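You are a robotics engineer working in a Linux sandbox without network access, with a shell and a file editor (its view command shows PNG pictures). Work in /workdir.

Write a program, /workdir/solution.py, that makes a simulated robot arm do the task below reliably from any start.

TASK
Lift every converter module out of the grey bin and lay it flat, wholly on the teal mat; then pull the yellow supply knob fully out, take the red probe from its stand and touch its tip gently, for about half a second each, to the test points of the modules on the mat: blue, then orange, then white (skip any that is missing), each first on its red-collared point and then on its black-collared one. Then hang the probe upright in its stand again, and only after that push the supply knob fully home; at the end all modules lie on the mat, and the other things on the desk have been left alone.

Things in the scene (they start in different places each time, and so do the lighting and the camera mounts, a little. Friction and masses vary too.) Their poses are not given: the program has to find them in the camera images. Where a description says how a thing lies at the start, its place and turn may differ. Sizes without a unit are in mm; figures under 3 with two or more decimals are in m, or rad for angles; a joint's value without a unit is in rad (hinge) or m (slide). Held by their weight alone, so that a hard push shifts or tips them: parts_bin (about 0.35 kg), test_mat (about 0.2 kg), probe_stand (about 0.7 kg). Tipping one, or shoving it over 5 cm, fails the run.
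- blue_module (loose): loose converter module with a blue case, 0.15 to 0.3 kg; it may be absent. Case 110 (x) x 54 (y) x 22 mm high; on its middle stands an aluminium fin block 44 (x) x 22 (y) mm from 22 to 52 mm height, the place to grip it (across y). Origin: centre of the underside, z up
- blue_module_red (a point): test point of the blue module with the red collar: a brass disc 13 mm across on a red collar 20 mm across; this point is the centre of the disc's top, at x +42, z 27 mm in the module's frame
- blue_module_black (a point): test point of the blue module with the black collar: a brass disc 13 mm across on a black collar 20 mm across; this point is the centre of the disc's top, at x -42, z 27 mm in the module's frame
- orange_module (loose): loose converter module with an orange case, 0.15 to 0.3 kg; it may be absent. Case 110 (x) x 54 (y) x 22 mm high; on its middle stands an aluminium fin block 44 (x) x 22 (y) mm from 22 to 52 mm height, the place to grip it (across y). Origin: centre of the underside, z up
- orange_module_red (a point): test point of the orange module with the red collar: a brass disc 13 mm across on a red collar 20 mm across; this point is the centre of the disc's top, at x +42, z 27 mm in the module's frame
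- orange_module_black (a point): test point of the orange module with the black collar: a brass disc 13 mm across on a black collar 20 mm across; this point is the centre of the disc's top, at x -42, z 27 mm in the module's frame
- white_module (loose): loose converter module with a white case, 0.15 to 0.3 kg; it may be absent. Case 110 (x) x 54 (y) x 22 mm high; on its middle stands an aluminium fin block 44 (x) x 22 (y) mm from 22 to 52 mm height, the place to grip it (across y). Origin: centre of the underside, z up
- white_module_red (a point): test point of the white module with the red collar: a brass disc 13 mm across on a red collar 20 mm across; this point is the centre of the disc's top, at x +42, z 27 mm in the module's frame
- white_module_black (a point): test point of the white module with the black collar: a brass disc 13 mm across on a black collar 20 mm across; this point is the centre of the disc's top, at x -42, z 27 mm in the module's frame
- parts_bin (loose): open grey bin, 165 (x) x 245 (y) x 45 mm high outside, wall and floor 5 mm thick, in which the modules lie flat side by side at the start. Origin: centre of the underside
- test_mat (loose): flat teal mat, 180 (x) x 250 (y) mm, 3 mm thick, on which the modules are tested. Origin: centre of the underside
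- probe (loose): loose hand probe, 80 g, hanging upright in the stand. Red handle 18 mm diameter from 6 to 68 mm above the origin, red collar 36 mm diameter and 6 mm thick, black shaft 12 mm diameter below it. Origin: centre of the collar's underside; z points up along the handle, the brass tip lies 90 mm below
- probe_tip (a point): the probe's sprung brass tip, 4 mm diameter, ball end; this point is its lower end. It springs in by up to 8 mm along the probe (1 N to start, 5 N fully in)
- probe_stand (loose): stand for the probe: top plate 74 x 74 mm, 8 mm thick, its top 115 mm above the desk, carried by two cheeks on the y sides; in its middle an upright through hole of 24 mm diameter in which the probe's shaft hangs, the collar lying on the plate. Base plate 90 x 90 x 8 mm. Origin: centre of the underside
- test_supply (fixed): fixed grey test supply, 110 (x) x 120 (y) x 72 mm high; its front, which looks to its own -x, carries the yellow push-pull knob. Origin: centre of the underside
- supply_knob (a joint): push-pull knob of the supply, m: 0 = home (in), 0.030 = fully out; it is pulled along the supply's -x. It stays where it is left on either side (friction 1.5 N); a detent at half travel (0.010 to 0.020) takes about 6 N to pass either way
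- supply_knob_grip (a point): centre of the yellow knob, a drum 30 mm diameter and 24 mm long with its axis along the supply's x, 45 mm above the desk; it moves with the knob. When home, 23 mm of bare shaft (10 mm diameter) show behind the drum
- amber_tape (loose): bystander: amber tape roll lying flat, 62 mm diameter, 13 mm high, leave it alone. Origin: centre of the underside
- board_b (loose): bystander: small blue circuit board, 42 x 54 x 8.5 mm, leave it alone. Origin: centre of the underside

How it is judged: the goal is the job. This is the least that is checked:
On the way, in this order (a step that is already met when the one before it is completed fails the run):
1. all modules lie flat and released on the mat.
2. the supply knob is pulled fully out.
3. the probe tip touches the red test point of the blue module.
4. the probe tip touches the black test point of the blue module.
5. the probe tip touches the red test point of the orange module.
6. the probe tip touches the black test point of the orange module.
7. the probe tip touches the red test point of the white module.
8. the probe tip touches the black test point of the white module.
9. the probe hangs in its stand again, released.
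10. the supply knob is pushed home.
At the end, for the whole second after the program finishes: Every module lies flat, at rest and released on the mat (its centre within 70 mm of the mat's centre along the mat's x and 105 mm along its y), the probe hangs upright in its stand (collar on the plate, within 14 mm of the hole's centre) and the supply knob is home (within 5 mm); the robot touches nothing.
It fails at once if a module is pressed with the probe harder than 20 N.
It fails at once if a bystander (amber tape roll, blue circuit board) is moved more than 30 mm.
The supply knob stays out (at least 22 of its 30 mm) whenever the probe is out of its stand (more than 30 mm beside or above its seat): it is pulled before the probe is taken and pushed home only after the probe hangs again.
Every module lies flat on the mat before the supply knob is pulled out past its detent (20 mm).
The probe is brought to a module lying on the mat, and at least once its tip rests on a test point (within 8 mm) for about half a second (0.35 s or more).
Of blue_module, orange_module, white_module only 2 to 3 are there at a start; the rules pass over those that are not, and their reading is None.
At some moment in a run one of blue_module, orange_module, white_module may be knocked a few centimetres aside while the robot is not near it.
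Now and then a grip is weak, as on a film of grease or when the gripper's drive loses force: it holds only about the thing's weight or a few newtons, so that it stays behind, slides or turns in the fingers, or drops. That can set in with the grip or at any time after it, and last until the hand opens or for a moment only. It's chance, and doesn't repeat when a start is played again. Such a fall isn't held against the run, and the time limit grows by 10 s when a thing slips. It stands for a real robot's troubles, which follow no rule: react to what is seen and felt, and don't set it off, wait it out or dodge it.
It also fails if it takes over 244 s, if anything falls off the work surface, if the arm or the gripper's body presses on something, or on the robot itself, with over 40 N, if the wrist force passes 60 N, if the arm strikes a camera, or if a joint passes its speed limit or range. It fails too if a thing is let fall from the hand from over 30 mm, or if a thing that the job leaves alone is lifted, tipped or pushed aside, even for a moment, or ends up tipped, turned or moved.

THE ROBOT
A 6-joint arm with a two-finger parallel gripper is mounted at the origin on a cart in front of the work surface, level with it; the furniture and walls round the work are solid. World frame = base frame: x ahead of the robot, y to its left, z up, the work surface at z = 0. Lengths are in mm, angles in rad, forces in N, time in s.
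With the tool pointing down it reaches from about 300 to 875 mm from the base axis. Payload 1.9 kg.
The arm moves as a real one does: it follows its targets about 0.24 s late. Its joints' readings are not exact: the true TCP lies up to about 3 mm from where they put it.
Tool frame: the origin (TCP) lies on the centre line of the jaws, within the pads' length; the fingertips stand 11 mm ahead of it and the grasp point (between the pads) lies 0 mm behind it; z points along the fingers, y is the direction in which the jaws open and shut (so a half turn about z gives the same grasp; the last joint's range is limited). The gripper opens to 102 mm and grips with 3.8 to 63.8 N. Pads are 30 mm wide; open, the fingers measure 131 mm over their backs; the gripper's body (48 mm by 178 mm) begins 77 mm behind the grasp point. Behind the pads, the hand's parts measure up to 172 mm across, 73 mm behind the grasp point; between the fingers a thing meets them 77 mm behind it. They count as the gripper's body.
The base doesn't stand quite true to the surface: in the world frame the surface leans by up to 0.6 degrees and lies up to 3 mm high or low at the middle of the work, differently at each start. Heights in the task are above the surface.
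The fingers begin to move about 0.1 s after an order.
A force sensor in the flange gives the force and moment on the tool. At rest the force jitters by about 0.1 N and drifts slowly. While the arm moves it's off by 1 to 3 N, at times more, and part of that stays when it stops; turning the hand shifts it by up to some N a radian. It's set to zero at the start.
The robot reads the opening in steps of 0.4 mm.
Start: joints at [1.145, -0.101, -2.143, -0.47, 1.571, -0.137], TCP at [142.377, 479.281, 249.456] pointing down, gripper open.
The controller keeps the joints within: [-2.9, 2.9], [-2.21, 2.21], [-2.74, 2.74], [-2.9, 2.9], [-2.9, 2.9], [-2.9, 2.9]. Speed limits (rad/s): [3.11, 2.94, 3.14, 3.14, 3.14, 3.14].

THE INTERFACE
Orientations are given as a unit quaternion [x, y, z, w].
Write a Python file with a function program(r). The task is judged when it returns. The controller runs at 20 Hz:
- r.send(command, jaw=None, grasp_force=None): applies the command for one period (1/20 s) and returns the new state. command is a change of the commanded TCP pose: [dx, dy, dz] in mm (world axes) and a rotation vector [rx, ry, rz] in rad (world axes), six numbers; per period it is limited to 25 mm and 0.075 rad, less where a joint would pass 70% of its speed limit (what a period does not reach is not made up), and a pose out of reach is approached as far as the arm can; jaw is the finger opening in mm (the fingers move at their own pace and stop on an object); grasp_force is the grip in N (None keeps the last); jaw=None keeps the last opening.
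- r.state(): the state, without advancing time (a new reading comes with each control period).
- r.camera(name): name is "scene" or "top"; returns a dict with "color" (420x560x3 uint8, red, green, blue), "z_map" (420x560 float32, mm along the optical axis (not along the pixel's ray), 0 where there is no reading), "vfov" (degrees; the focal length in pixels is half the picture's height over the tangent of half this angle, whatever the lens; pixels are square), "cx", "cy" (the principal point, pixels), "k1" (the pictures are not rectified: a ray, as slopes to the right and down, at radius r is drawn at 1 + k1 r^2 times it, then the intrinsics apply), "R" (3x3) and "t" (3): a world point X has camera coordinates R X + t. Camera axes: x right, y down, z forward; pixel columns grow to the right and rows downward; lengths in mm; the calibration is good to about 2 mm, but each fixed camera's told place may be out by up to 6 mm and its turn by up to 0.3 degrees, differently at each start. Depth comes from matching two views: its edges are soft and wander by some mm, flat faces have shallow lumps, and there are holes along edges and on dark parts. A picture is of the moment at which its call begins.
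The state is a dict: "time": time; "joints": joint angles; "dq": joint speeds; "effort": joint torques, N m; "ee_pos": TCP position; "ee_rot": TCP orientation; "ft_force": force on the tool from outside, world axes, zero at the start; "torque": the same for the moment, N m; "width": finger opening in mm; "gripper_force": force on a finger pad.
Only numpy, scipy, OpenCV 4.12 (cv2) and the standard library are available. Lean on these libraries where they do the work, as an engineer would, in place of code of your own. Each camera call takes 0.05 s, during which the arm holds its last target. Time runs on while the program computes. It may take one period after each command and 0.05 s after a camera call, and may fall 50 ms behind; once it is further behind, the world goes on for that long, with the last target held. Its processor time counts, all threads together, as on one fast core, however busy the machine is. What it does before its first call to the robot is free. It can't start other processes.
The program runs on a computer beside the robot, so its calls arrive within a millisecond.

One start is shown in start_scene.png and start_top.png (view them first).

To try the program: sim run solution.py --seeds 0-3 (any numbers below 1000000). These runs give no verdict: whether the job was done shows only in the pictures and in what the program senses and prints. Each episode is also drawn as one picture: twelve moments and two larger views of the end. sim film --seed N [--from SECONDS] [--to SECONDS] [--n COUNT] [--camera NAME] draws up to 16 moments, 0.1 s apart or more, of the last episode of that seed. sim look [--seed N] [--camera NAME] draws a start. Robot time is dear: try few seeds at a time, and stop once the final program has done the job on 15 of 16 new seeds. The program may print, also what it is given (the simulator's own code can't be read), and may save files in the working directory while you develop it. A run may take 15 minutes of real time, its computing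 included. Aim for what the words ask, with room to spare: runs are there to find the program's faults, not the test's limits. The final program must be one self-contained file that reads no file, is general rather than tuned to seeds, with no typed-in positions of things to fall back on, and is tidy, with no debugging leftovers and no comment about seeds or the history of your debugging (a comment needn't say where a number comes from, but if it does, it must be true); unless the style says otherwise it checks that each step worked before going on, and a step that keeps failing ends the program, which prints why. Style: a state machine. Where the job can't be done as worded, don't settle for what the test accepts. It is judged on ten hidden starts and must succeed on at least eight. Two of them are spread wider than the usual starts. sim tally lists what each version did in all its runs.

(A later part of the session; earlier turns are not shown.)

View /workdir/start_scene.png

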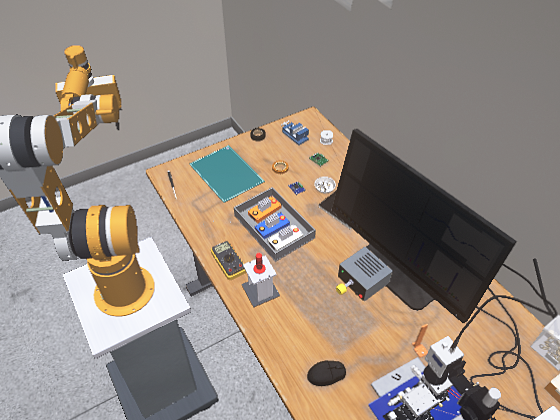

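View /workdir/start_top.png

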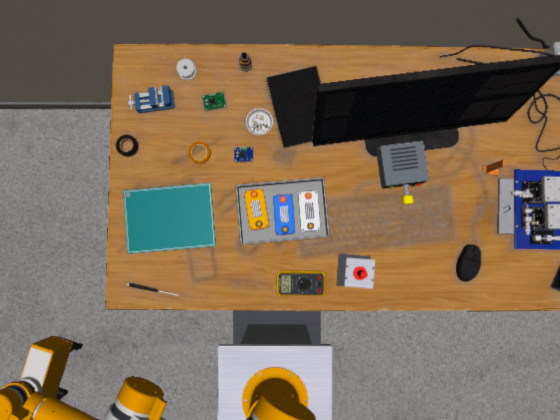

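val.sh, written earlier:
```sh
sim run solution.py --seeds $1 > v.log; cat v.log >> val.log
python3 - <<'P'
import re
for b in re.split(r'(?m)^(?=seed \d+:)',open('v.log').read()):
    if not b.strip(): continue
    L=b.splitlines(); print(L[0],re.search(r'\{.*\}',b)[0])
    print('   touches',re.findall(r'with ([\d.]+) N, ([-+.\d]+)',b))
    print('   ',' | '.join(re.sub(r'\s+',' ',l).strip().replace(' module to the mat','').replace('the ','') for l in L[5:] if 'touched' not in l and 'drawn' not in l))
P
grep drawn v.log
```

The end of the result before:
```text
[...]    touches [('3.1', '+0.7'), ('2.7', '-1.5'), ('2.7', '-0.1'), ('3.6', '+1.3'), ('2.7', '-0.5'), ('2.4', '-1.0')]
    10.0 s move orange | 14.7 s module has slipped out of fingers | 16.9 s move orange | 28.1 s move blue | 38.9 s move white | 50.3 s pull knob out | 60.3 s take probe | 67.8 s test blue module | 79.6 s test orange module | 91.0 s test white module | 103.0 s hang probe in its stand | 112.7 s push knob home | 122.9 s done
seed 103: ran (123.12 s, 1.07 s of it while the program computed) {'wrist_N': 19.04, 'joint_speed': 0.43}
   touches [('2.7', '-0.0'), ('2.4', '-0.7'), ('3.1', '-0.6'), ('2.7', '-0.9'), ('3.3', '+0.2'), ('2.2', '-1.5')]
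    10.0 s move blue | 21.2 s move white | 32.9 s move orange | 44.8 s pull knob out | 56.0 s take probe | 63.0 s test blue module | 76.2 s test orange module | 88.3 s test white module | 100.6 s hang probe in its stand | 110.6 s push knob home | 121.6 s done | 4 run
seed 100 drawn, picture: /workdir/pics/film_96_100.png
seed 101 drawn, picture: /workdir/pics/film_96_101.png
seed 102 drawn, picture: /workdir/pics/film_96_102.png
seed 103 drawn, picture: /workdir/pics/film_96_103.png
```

```bash
cd /workdir; sh val.sh 104-107; sh val.sh 108-111
```

```text
seed 104: ran (107.49 s, 0.99 s of it while the program computed) {'wrist_N': 17.77, 'joint_speed': 0.41}
   touches [('2.7', '-0.1'), ('2.7', '+1.5'), ('2.4', '+0.5'), ('3.0', '+2.1')]
    9.7 s move orange | 22.2 s move white | 34.5 s move orange | 45.3 s pull knob out | 55.1 s take probe | 63.1 s test orange module | 75.0 s test white module | 86.5 s hang probe in its stand | 96.4 s push knob home | 105.9 s done
seed 105: ran (134.34 s, 1.04 s of it while the program computed) {'wrist_N': 18.21, 'joint_speed': 0.36}
   touches [('2.7', '-1.4'), ('3.1', '+0.8'), ('3.0', '+0.7'), ('2.8', '+0.3'), ('1.8', '-0.9'), ('2.7', '-1.0')]
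    9.9 s move white | 21.6 s move orange | 32.9 s look again for orange module | 34.3 s move orange | 44.8 s move blue | 56.6 s pull knob out | 67.3 s take probe | 75.6 s test blue module | 87.3 s test orange module | 99.3 s test white module | 111.8 s hang probe in its stand | 122.1 s push knob home | 132.8 s done
seed 106: ran (127.76 s, 1.06 s of it while the program computed) {'wrist_N': 18.55, 'joint_speed': 0.37}
   touches [('2.3', '-0.4'), ('3.0', '-0.4'), ('2.8', '+0.7'), ('3.0', '-0.4')]
    10.1 s move white | 21.6 s move orange | 33.0 s pull knob out | 43.0 s push knob home | 52.2 s move orange | 62.8 s pull knob out | 72.9 s take probe | 80.3 s test orange module | 93.4 s test white module | 106.2 s hang probe in its stand | 116.2 s push knob home | 126.2 s done
seed 107: ran (127.25 s, 1.35 s of it while the program computed) {'wrist_N': 18.12, 'joint_speed': 0.45}
   touches [('3.7', '+0.1'), ('2.7', '+0.6'), ('3.1', '+0.9'), ('2.6', '+0.3'), ('3.0', '+1.1'), ('2.8', '+1.7')]
    10.0 s move orange | 21.9 s move white | 26.5 s module has slipped out of fingers | 28.7 s move white | 39.8 s move blue | 51.6 s pull knob out | 62.8 s take probe | 70.1 s test blue module | 82.3 s test orange module | 93.9 s test white module | 105.5 s hang probe in its stand | 114.9 s push knob home | 125.7 s done | 4 run
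seed 104 drawn, picture: /workdir/pics/film_100_104.png
seed 105 drawn, picture: /workdir/pics/film_100_105.png
seed 106 drawn, picture: /workdir/pics/film_100_106.png
seed 107 drawn, picture: /workdir/pics/film_100_107.png
seed 108: ran (95.09 s, 0.64 s of it while the program computed) {'wrist_N': 23.83, 'joint_speed': 0.41}
   touches [('2.6', '+1.8'), ('2.8', '+0.8'), ('2.2', '+1.5'), ('2.4', '-1.0')]
    10.0 s move orange | 21.6 s move blue | 33.0 s pull knob out | 43.5 s take probe | 50.6 s test blue module | 62.3 s test orange module | 74.0 s hang probe in its stand | 83.1 s push knob home | 93.5 s done
seed 109: ran (128.94 s, 0.79 s of it while the program computed) {'wrist_N': 17.43, 'joint_speed': 0.33}
   touches [('2.7', '+0.1'), ('2.6', '-0.1'), ('3.1', '-0.1'), ('2.9', '-0.1'), ('2.4', '+0.3'), ('2.2', '-0.5')]
    10.3 s move blue | 22.3 s move white | 26.8 s module has slipped out of fingers | 29.1 s move white | 40.3 s move orange | 51.8 s pull knob out | 61.7 s take probe | 69.2 s test blue module | 83.0 s test orange module | 95.2 s test white module | 107.6 s hang probe in its stand | 117.8 s push knob home | 127.4 s done
seed 110: ran (99.37 s, 0.77 s of it while the program computed) {'wrist_N': 21.49, 'joint_speed': 0.47}
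   touches [('2.7', '+1.3'), ('2.7', '+0.0'), ('3.7', '+1.3'), ('2.9', '+0.3')]
    9.3 s move white | 21.5 s move orange | 33.1 s pull knob out | 44.5 s take probe | 51.8 s test orange module | 64.5 s test white module | 77.7 s hang probe in its stand | 87.4 s push knob home | 97.8 s done
seed 111: ran (124.96 s, 0.86 s of it while the program computed) {'wrist_N': 34.23, 'joint_speed': 0.33}
   touches [('3.1', '-1.6'), ('1.9', '-0.2'), ('3.3', '+1.2'), ('2.0', '-1.3'), ('3.3', '+0.5'), ('2.5', '-0.5')]
    10.1 s move orange | 13.5 s fingers met something on way down | 15.6 s move orange | 26.5 s move blue | 38.0 s move white | 49.7 s pull knob out | 60.5 s take probe | 67.6 s test blue module | 79.5 s test orange module | 90.8 s test white module | 102.7 s hang probe in its stand | 113.0 s push knob home | 123.4 s done | 4 run
seed 108 drawn, picture: /workdir/pics/film_104_108.png
seed 109 drawn, picture: /workdir/pics/film_104_109.png
seed 110 drawn, picture: /workdir/pics/film_104_110.png
seed 111 drawn, picture: /workdir/pics/film_104_111.png
```

```bash
cd /workdir; sh val.sh 112-115; sim film --seed 111 --from 9 --to 15.6 --n 12 --camera top; sim film --seed 106 --from 33 --to 43 --n 16 --camera top; sim tally | tail -3
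```

```text
seed 112: ran (111.43 s, 0.68 s of it while the program computed) {'wrist_N': 18.3, 'joint_speed': 0.39}
   touches [('3.1', '+1.4'), ('2.5', '-1.3'), ('2.8', '+0.8'), ('2.1', '-0.7')]
    10.0 s move orange | 22.3 s move white | 34.5 s pull knob out | 45.3 s take probe | 53.4 s test orange module | 65.9 s test white module | 77.6 s hang probe in its stand | 87.1 s push knob home | 98.1 s move orange | 109.9 s done
seed 113: ran (120.17 s, 0.72 s of it while the program computed) {'wrist_N': 16.91, 'joint_speed': 0.39}
   touches [('2.8', '+1.6'), ('2.6', '-0.2'), ('2.7', '-0.6'), ('2.6', '+0.7'), ('3.1', '+1.3'), ('2.5', '+0.6')]
    10.1 s move blue | 23.1 s move orange | 34.1 s move white | 44.8 s pull knob out | 53.8 s take probe | 61.8 s test blue module | 74.4 s test orange module | 86.7 s test white module | 98.6 s hang probe in its stand | 108.7 s push knob home | 118.6 s done
seed 114: ran (98.02 s, 0.72 s of it while the program computed) {'wrist_N': 23.83, 'joint_speed': 0.34}
   touches [('2.9', '-1.6'), ('2.5', '-1.8'), ('3.3', '-0.3'), ('2.4', '-1.5')]
    10.0 s move white | 22.5 s move orange | 34.9 s pull knob out | 44.2 s take probe | 51.8 s test orange module | 65.0 s test white module | 76.7 s hang probe in its stand | 87.1 s push knob home | 96.5 s done
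seed 115: ran (140.7 s, 0.8 s of it while the program computed) {'wrist_N': 23.42, 'joint_speed': 0.39}
   touches [('2.0', '+1.1'), ('3.5', '+2.2'), ('2.7', '+2.7'), ('2.7', '+1.0'), ('2.8', '+1.1'), ('3.0', '+0.7')]
    9.8 s move orange | 22.4 s move blue | 26.9 s module has slipped out of fingers | 29.3 s move blue | 33.2 s fingers did not close on fin block | 35.5 s move blue | 46.0 s move white | 57.3 s pull knob out | 67.4 s take probe | 73.2 s probe has slipped out of fingers | 74.8 s take probe | 82.3 s test blue module | 95.2 s test orange module | 107.8 s test white module | 119.9 s hang probe in its stand | 129.5 s push knob home | 139.2 s done | 4 run
seed 112 drawn, picture: /workdir/pics/film_108_112.png
seed 113 drawn, picture: /workdir/pics/film_108_113.png
seed 114 drawn, picture: /workdir/pics/film_108_114.png
seed 115 drawn, picture: /workdir/pics/film_108_115.png
picture: /workdir/pics/part_2_111.png
picture: /workdir/pics/part_3_106.png
version 16, dev.py: 4 runs, on seeds 12,14,16,18; peak wrist force 25 N, highest fall 115 mm, largest shift of a thing to be left alone 10 mm
version 17, dev.py: 40 runs, on seeds 20-59; peak wrist force 0 N, highest fall 0 mm, largest shift of a thing to be left alone 0 mm
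version 18, solution.py as it stands: 18 runs, on seeds 28,47,100-115; peak wrist force 34 N, highest fall 0 mm, largest shift of a thing to be left alone 4 mm
```

View /workdir/pics/part_2_111.png

View /workdir/pics/part_3_106.png

```bash
cd /workdir; sim tally; grep -n -iE 'peaks' val.log | sort | awk -F'{' '{print $2}' | head -20; python3 - <<'E'
import cv2,glob,numpy as np
ims=[]
for s in range(100,116):
    im=cv2.imread(glob.glob(f'pics/film_*_{s}.png')[0])[675:,:600][70:340,110:560].copy(); cv2.putText(im,str(s),(5,15),0,.5,(0,255,255)); ims.append(im)
cv2.imwrite('a.png',np.vstack([np.hstack(ims[i*4:i*4+4]) for i in range(4)]))
E
```

View /workdir/a.png

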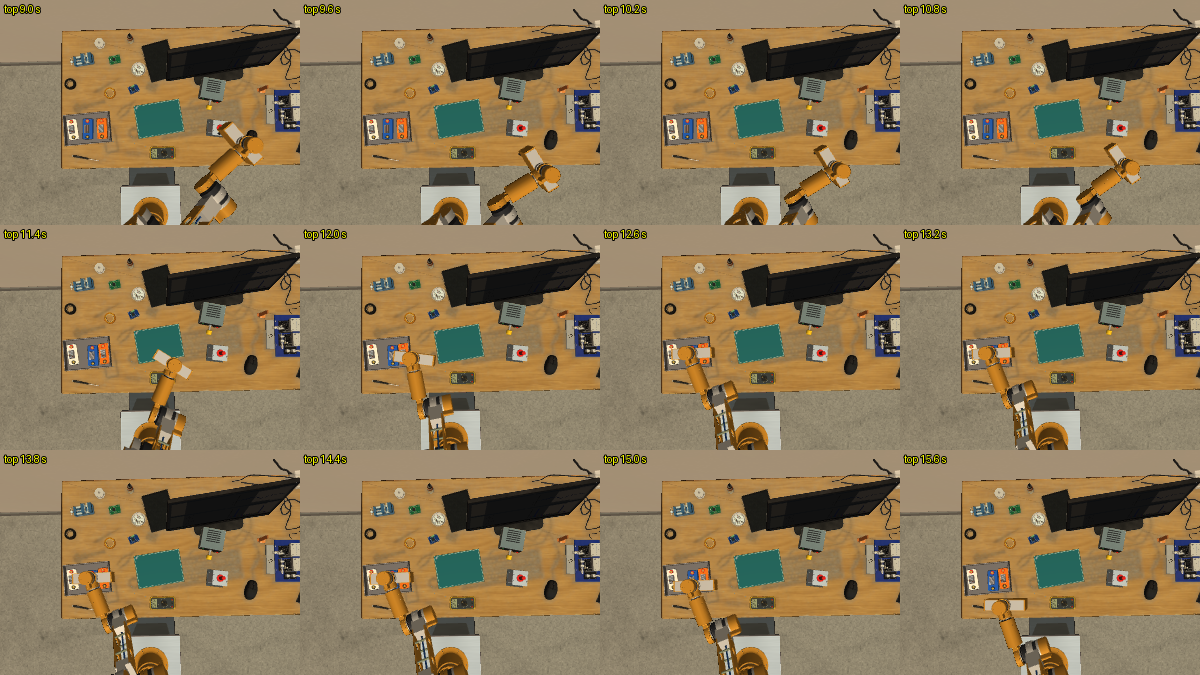

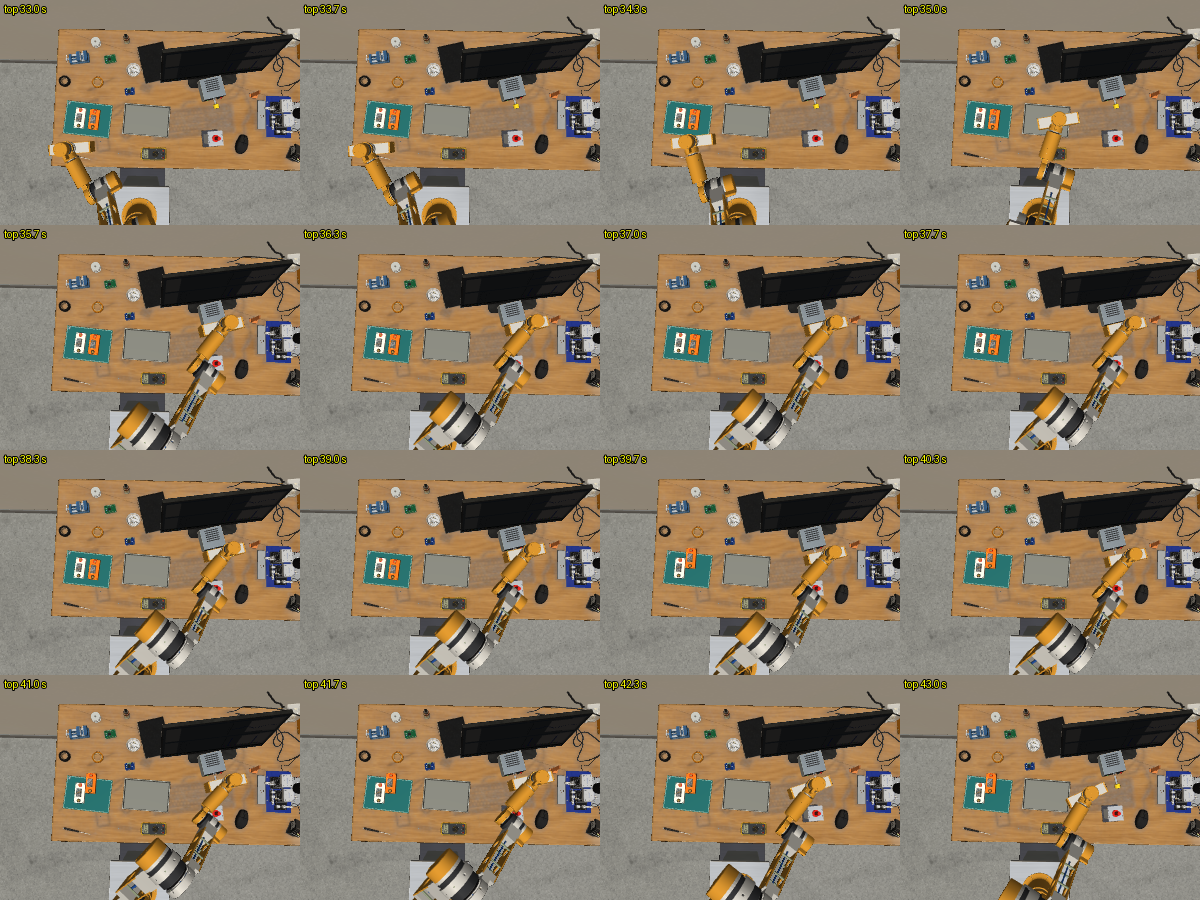

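```text
versions 1-6: 21 runs
version 7, dev.py: 2 runs, on seeds 0,2; peak wrist force 21 N, highest fall 0 mm, largest shift of a thing to be left alone 0 mm
version 8, dev.py: 2 runs, on seeds 5,9; peak wrist force 24 N, highest fall 0 mm, largest shift of a thing to be left alone 0 mm
version 9, dev.py: 1 runs, on seeds 5; peak wrist force 22 N, highest fall 0 mm, largest shift of a thing to be left alone 0 mm
version 10, dev.py: 4 runs, on seeds 3,10,13,15; peak wrist force 24 N, highest fall 158 mm, largest shift of a thing to be left alone 4 mm
version 11, dev.py: 4 runs, on seeds 4,7-8,11; peak wrist force 14 N, highest fall 59 mm, largest shift of a thing to be left alone 4 mm
version 12, dev.py: 3 runs, on seeds 0,3,11; peak wrist force 9 N, highest fall 0 mm, largest shift of a thing to be left alone 0 mm
version 13, dev.py: 3 runs, on seeds 10,13-14; peak wrist force 38 N, highest fall 158 mm, largest shift of a thing to be left alone 6 mm
version 14, dev.py: 2 runs, on seeds 6,15; peak wrist force 34 N, highest fall 2 mm, largest shift of a thing to be left alone 13 mm
version 15, dev.py: 4 runs, on seeds 12,14,16-17; peak wrist force 26 N, highest fall 105 mm, largest shift of a thing to be left alone 6 mm
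version 16, dev.py: 4 runs, on seeds 12,14,16,18; peak wrist force 25 N, highest fall 115 mm, largest shift of a thing to be left alone 10 mm
version 17, dev.py: 40 runs, on seeds 20-59; peak wrist force 0 N, highest fall 0 mm, largest shift of a thing to be left alone 0 mm
version 18, solution.py as it stands: 18 runs, on seeds 28,47,100-115; peak wrist force 34 N, highest fall 0 mm, largest shift of a thing to be left alone 4 mm
'wrist_N': 18.21, 'joint_speed': 0.36}
'wrist_N': 18.55, 'joint_speed': 0.37}
'wrist_N': 18.12, 'joint_speed': 0.45}
'wrist_N': 23.83, 'joint_speed': 0.41}
'wrist_N': 17.43, 'joint_speed': 0.33}
'wrist_N': 22.88, 'joint_speed': 0.35}
'wrist_N': 21.49, 'joint_speed': 0.47}
'wrist_N': 34.23, 'joint_speed': 0.33}
'wrist_N': 18.3, 'joint_speed': 0.39}
'wrist_N': 16.91, 'joint_speed': 0.39}
'wrist_N': 20.03, 'joint_speed': 0.39}
'wrist_N': 23.83, 'joint_speed': 0.34}
'wrist_N': 23.42, 'joint_speed': 0.39}
'wrist_N': 26.17, 'joint_speed': 0.4}
'wrist_N': 19.04, 'joint_speed': 0.43}
'wrist_N': 17.77, 'joint_speed': 0.41}
```

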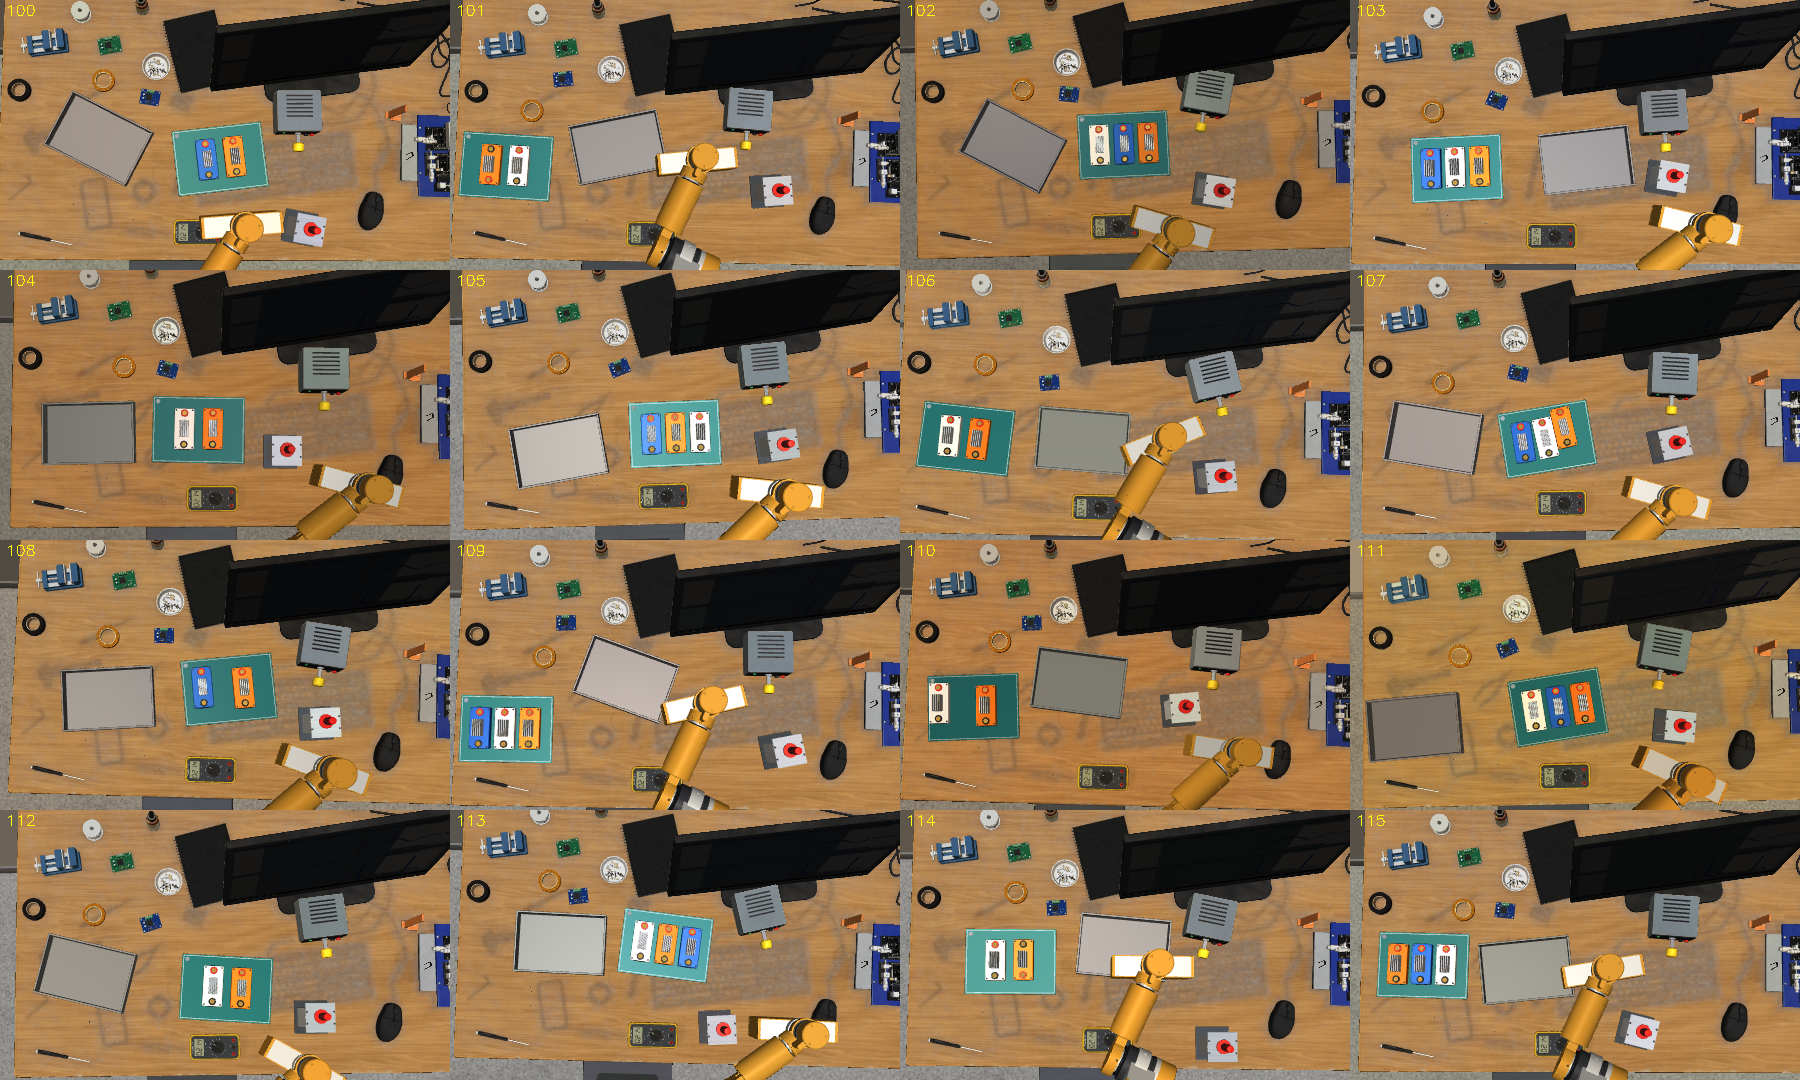

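```bash
cd /workdir; python3 - <<'E'
import subprocess,re,cv2,numpy as np
T=dict(re.findall(r'seed (\d+): ran \(([\d.]+)',open('val.log').read())); T.update({'47':'148','28':'107'})
ims=[]
for s,t in T.items():
    o=subprocess.run(f'sim film --seed {s} --from 0 --to {float(t)-.3} --n 2 --camera top',shell=True,capture_output=True,text=True).stdout
    im=cv2.imread(re.search(r'/\S+png',o)[0]); 
    w=300 if im.shape[0]<300 else im.shape[1]//2
    a,b=im[:,:w].astype(int),im[:,w:2*w].astype(int)
    d=np.clip(np.abs(a-b).max(2)*3,0,255); v=(a*.35).astype('u1'); v[...,2]=np.maximum(v[...,2],d)
    k=w/300; v=cv2.resize(v[int(55*k):int(175*k),int(50*k):int(260*k)],(472,270)); cv2.putText(v,s,(5,15),0,.5,(0,255,255)); ims.append(v)
ims+=[ims[0]*0]*2
cv2.imwrite('a.png',np.vstack([np.hstack(ims[i*4:i*4+4]) for i in range(5)])); print(im.shape)
E
```

View /workdir/a.png

```text
(450, 1200, 3)
```

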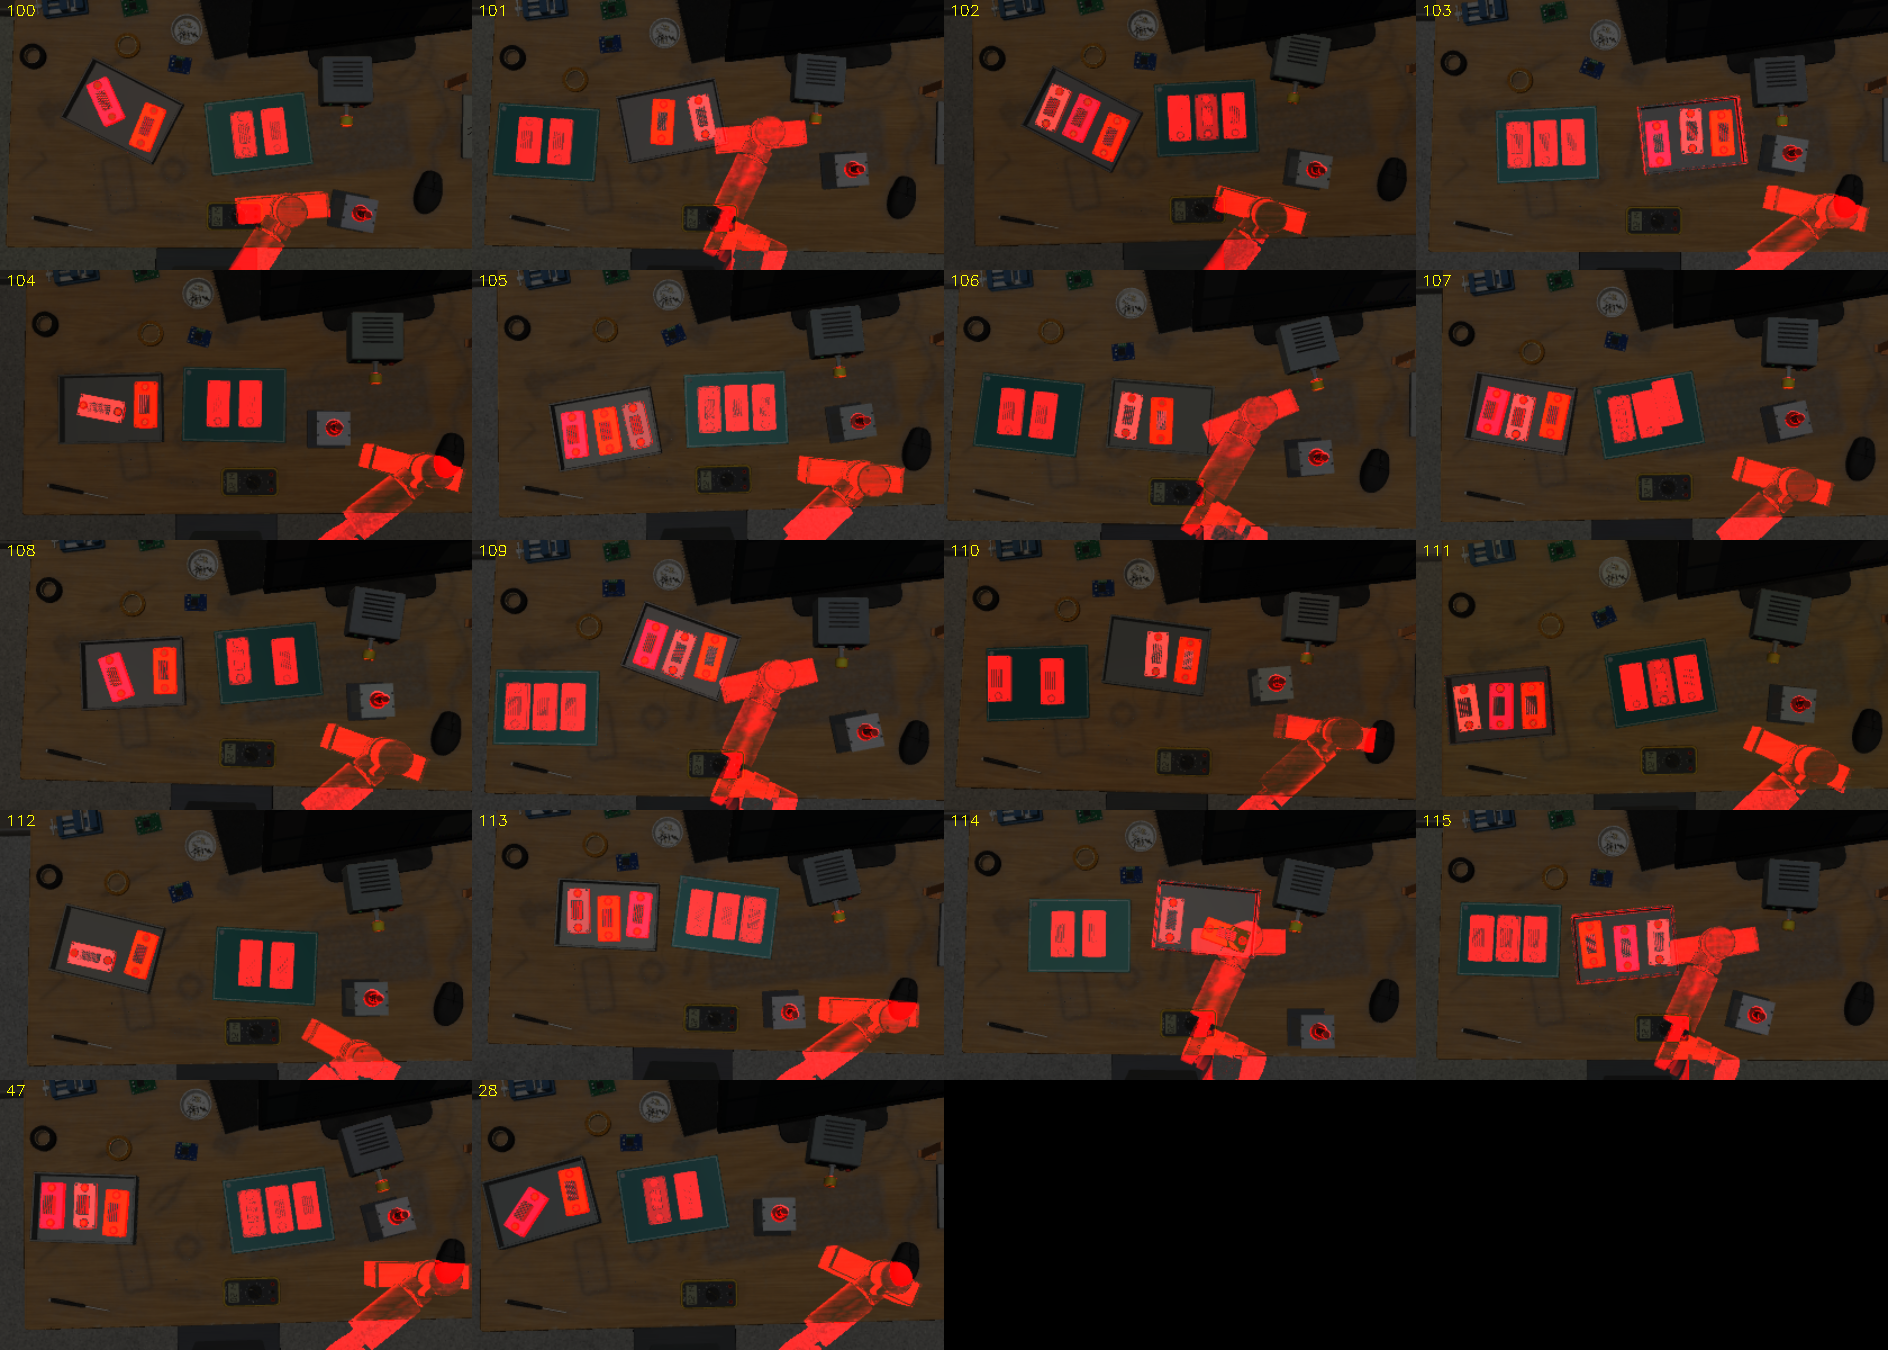

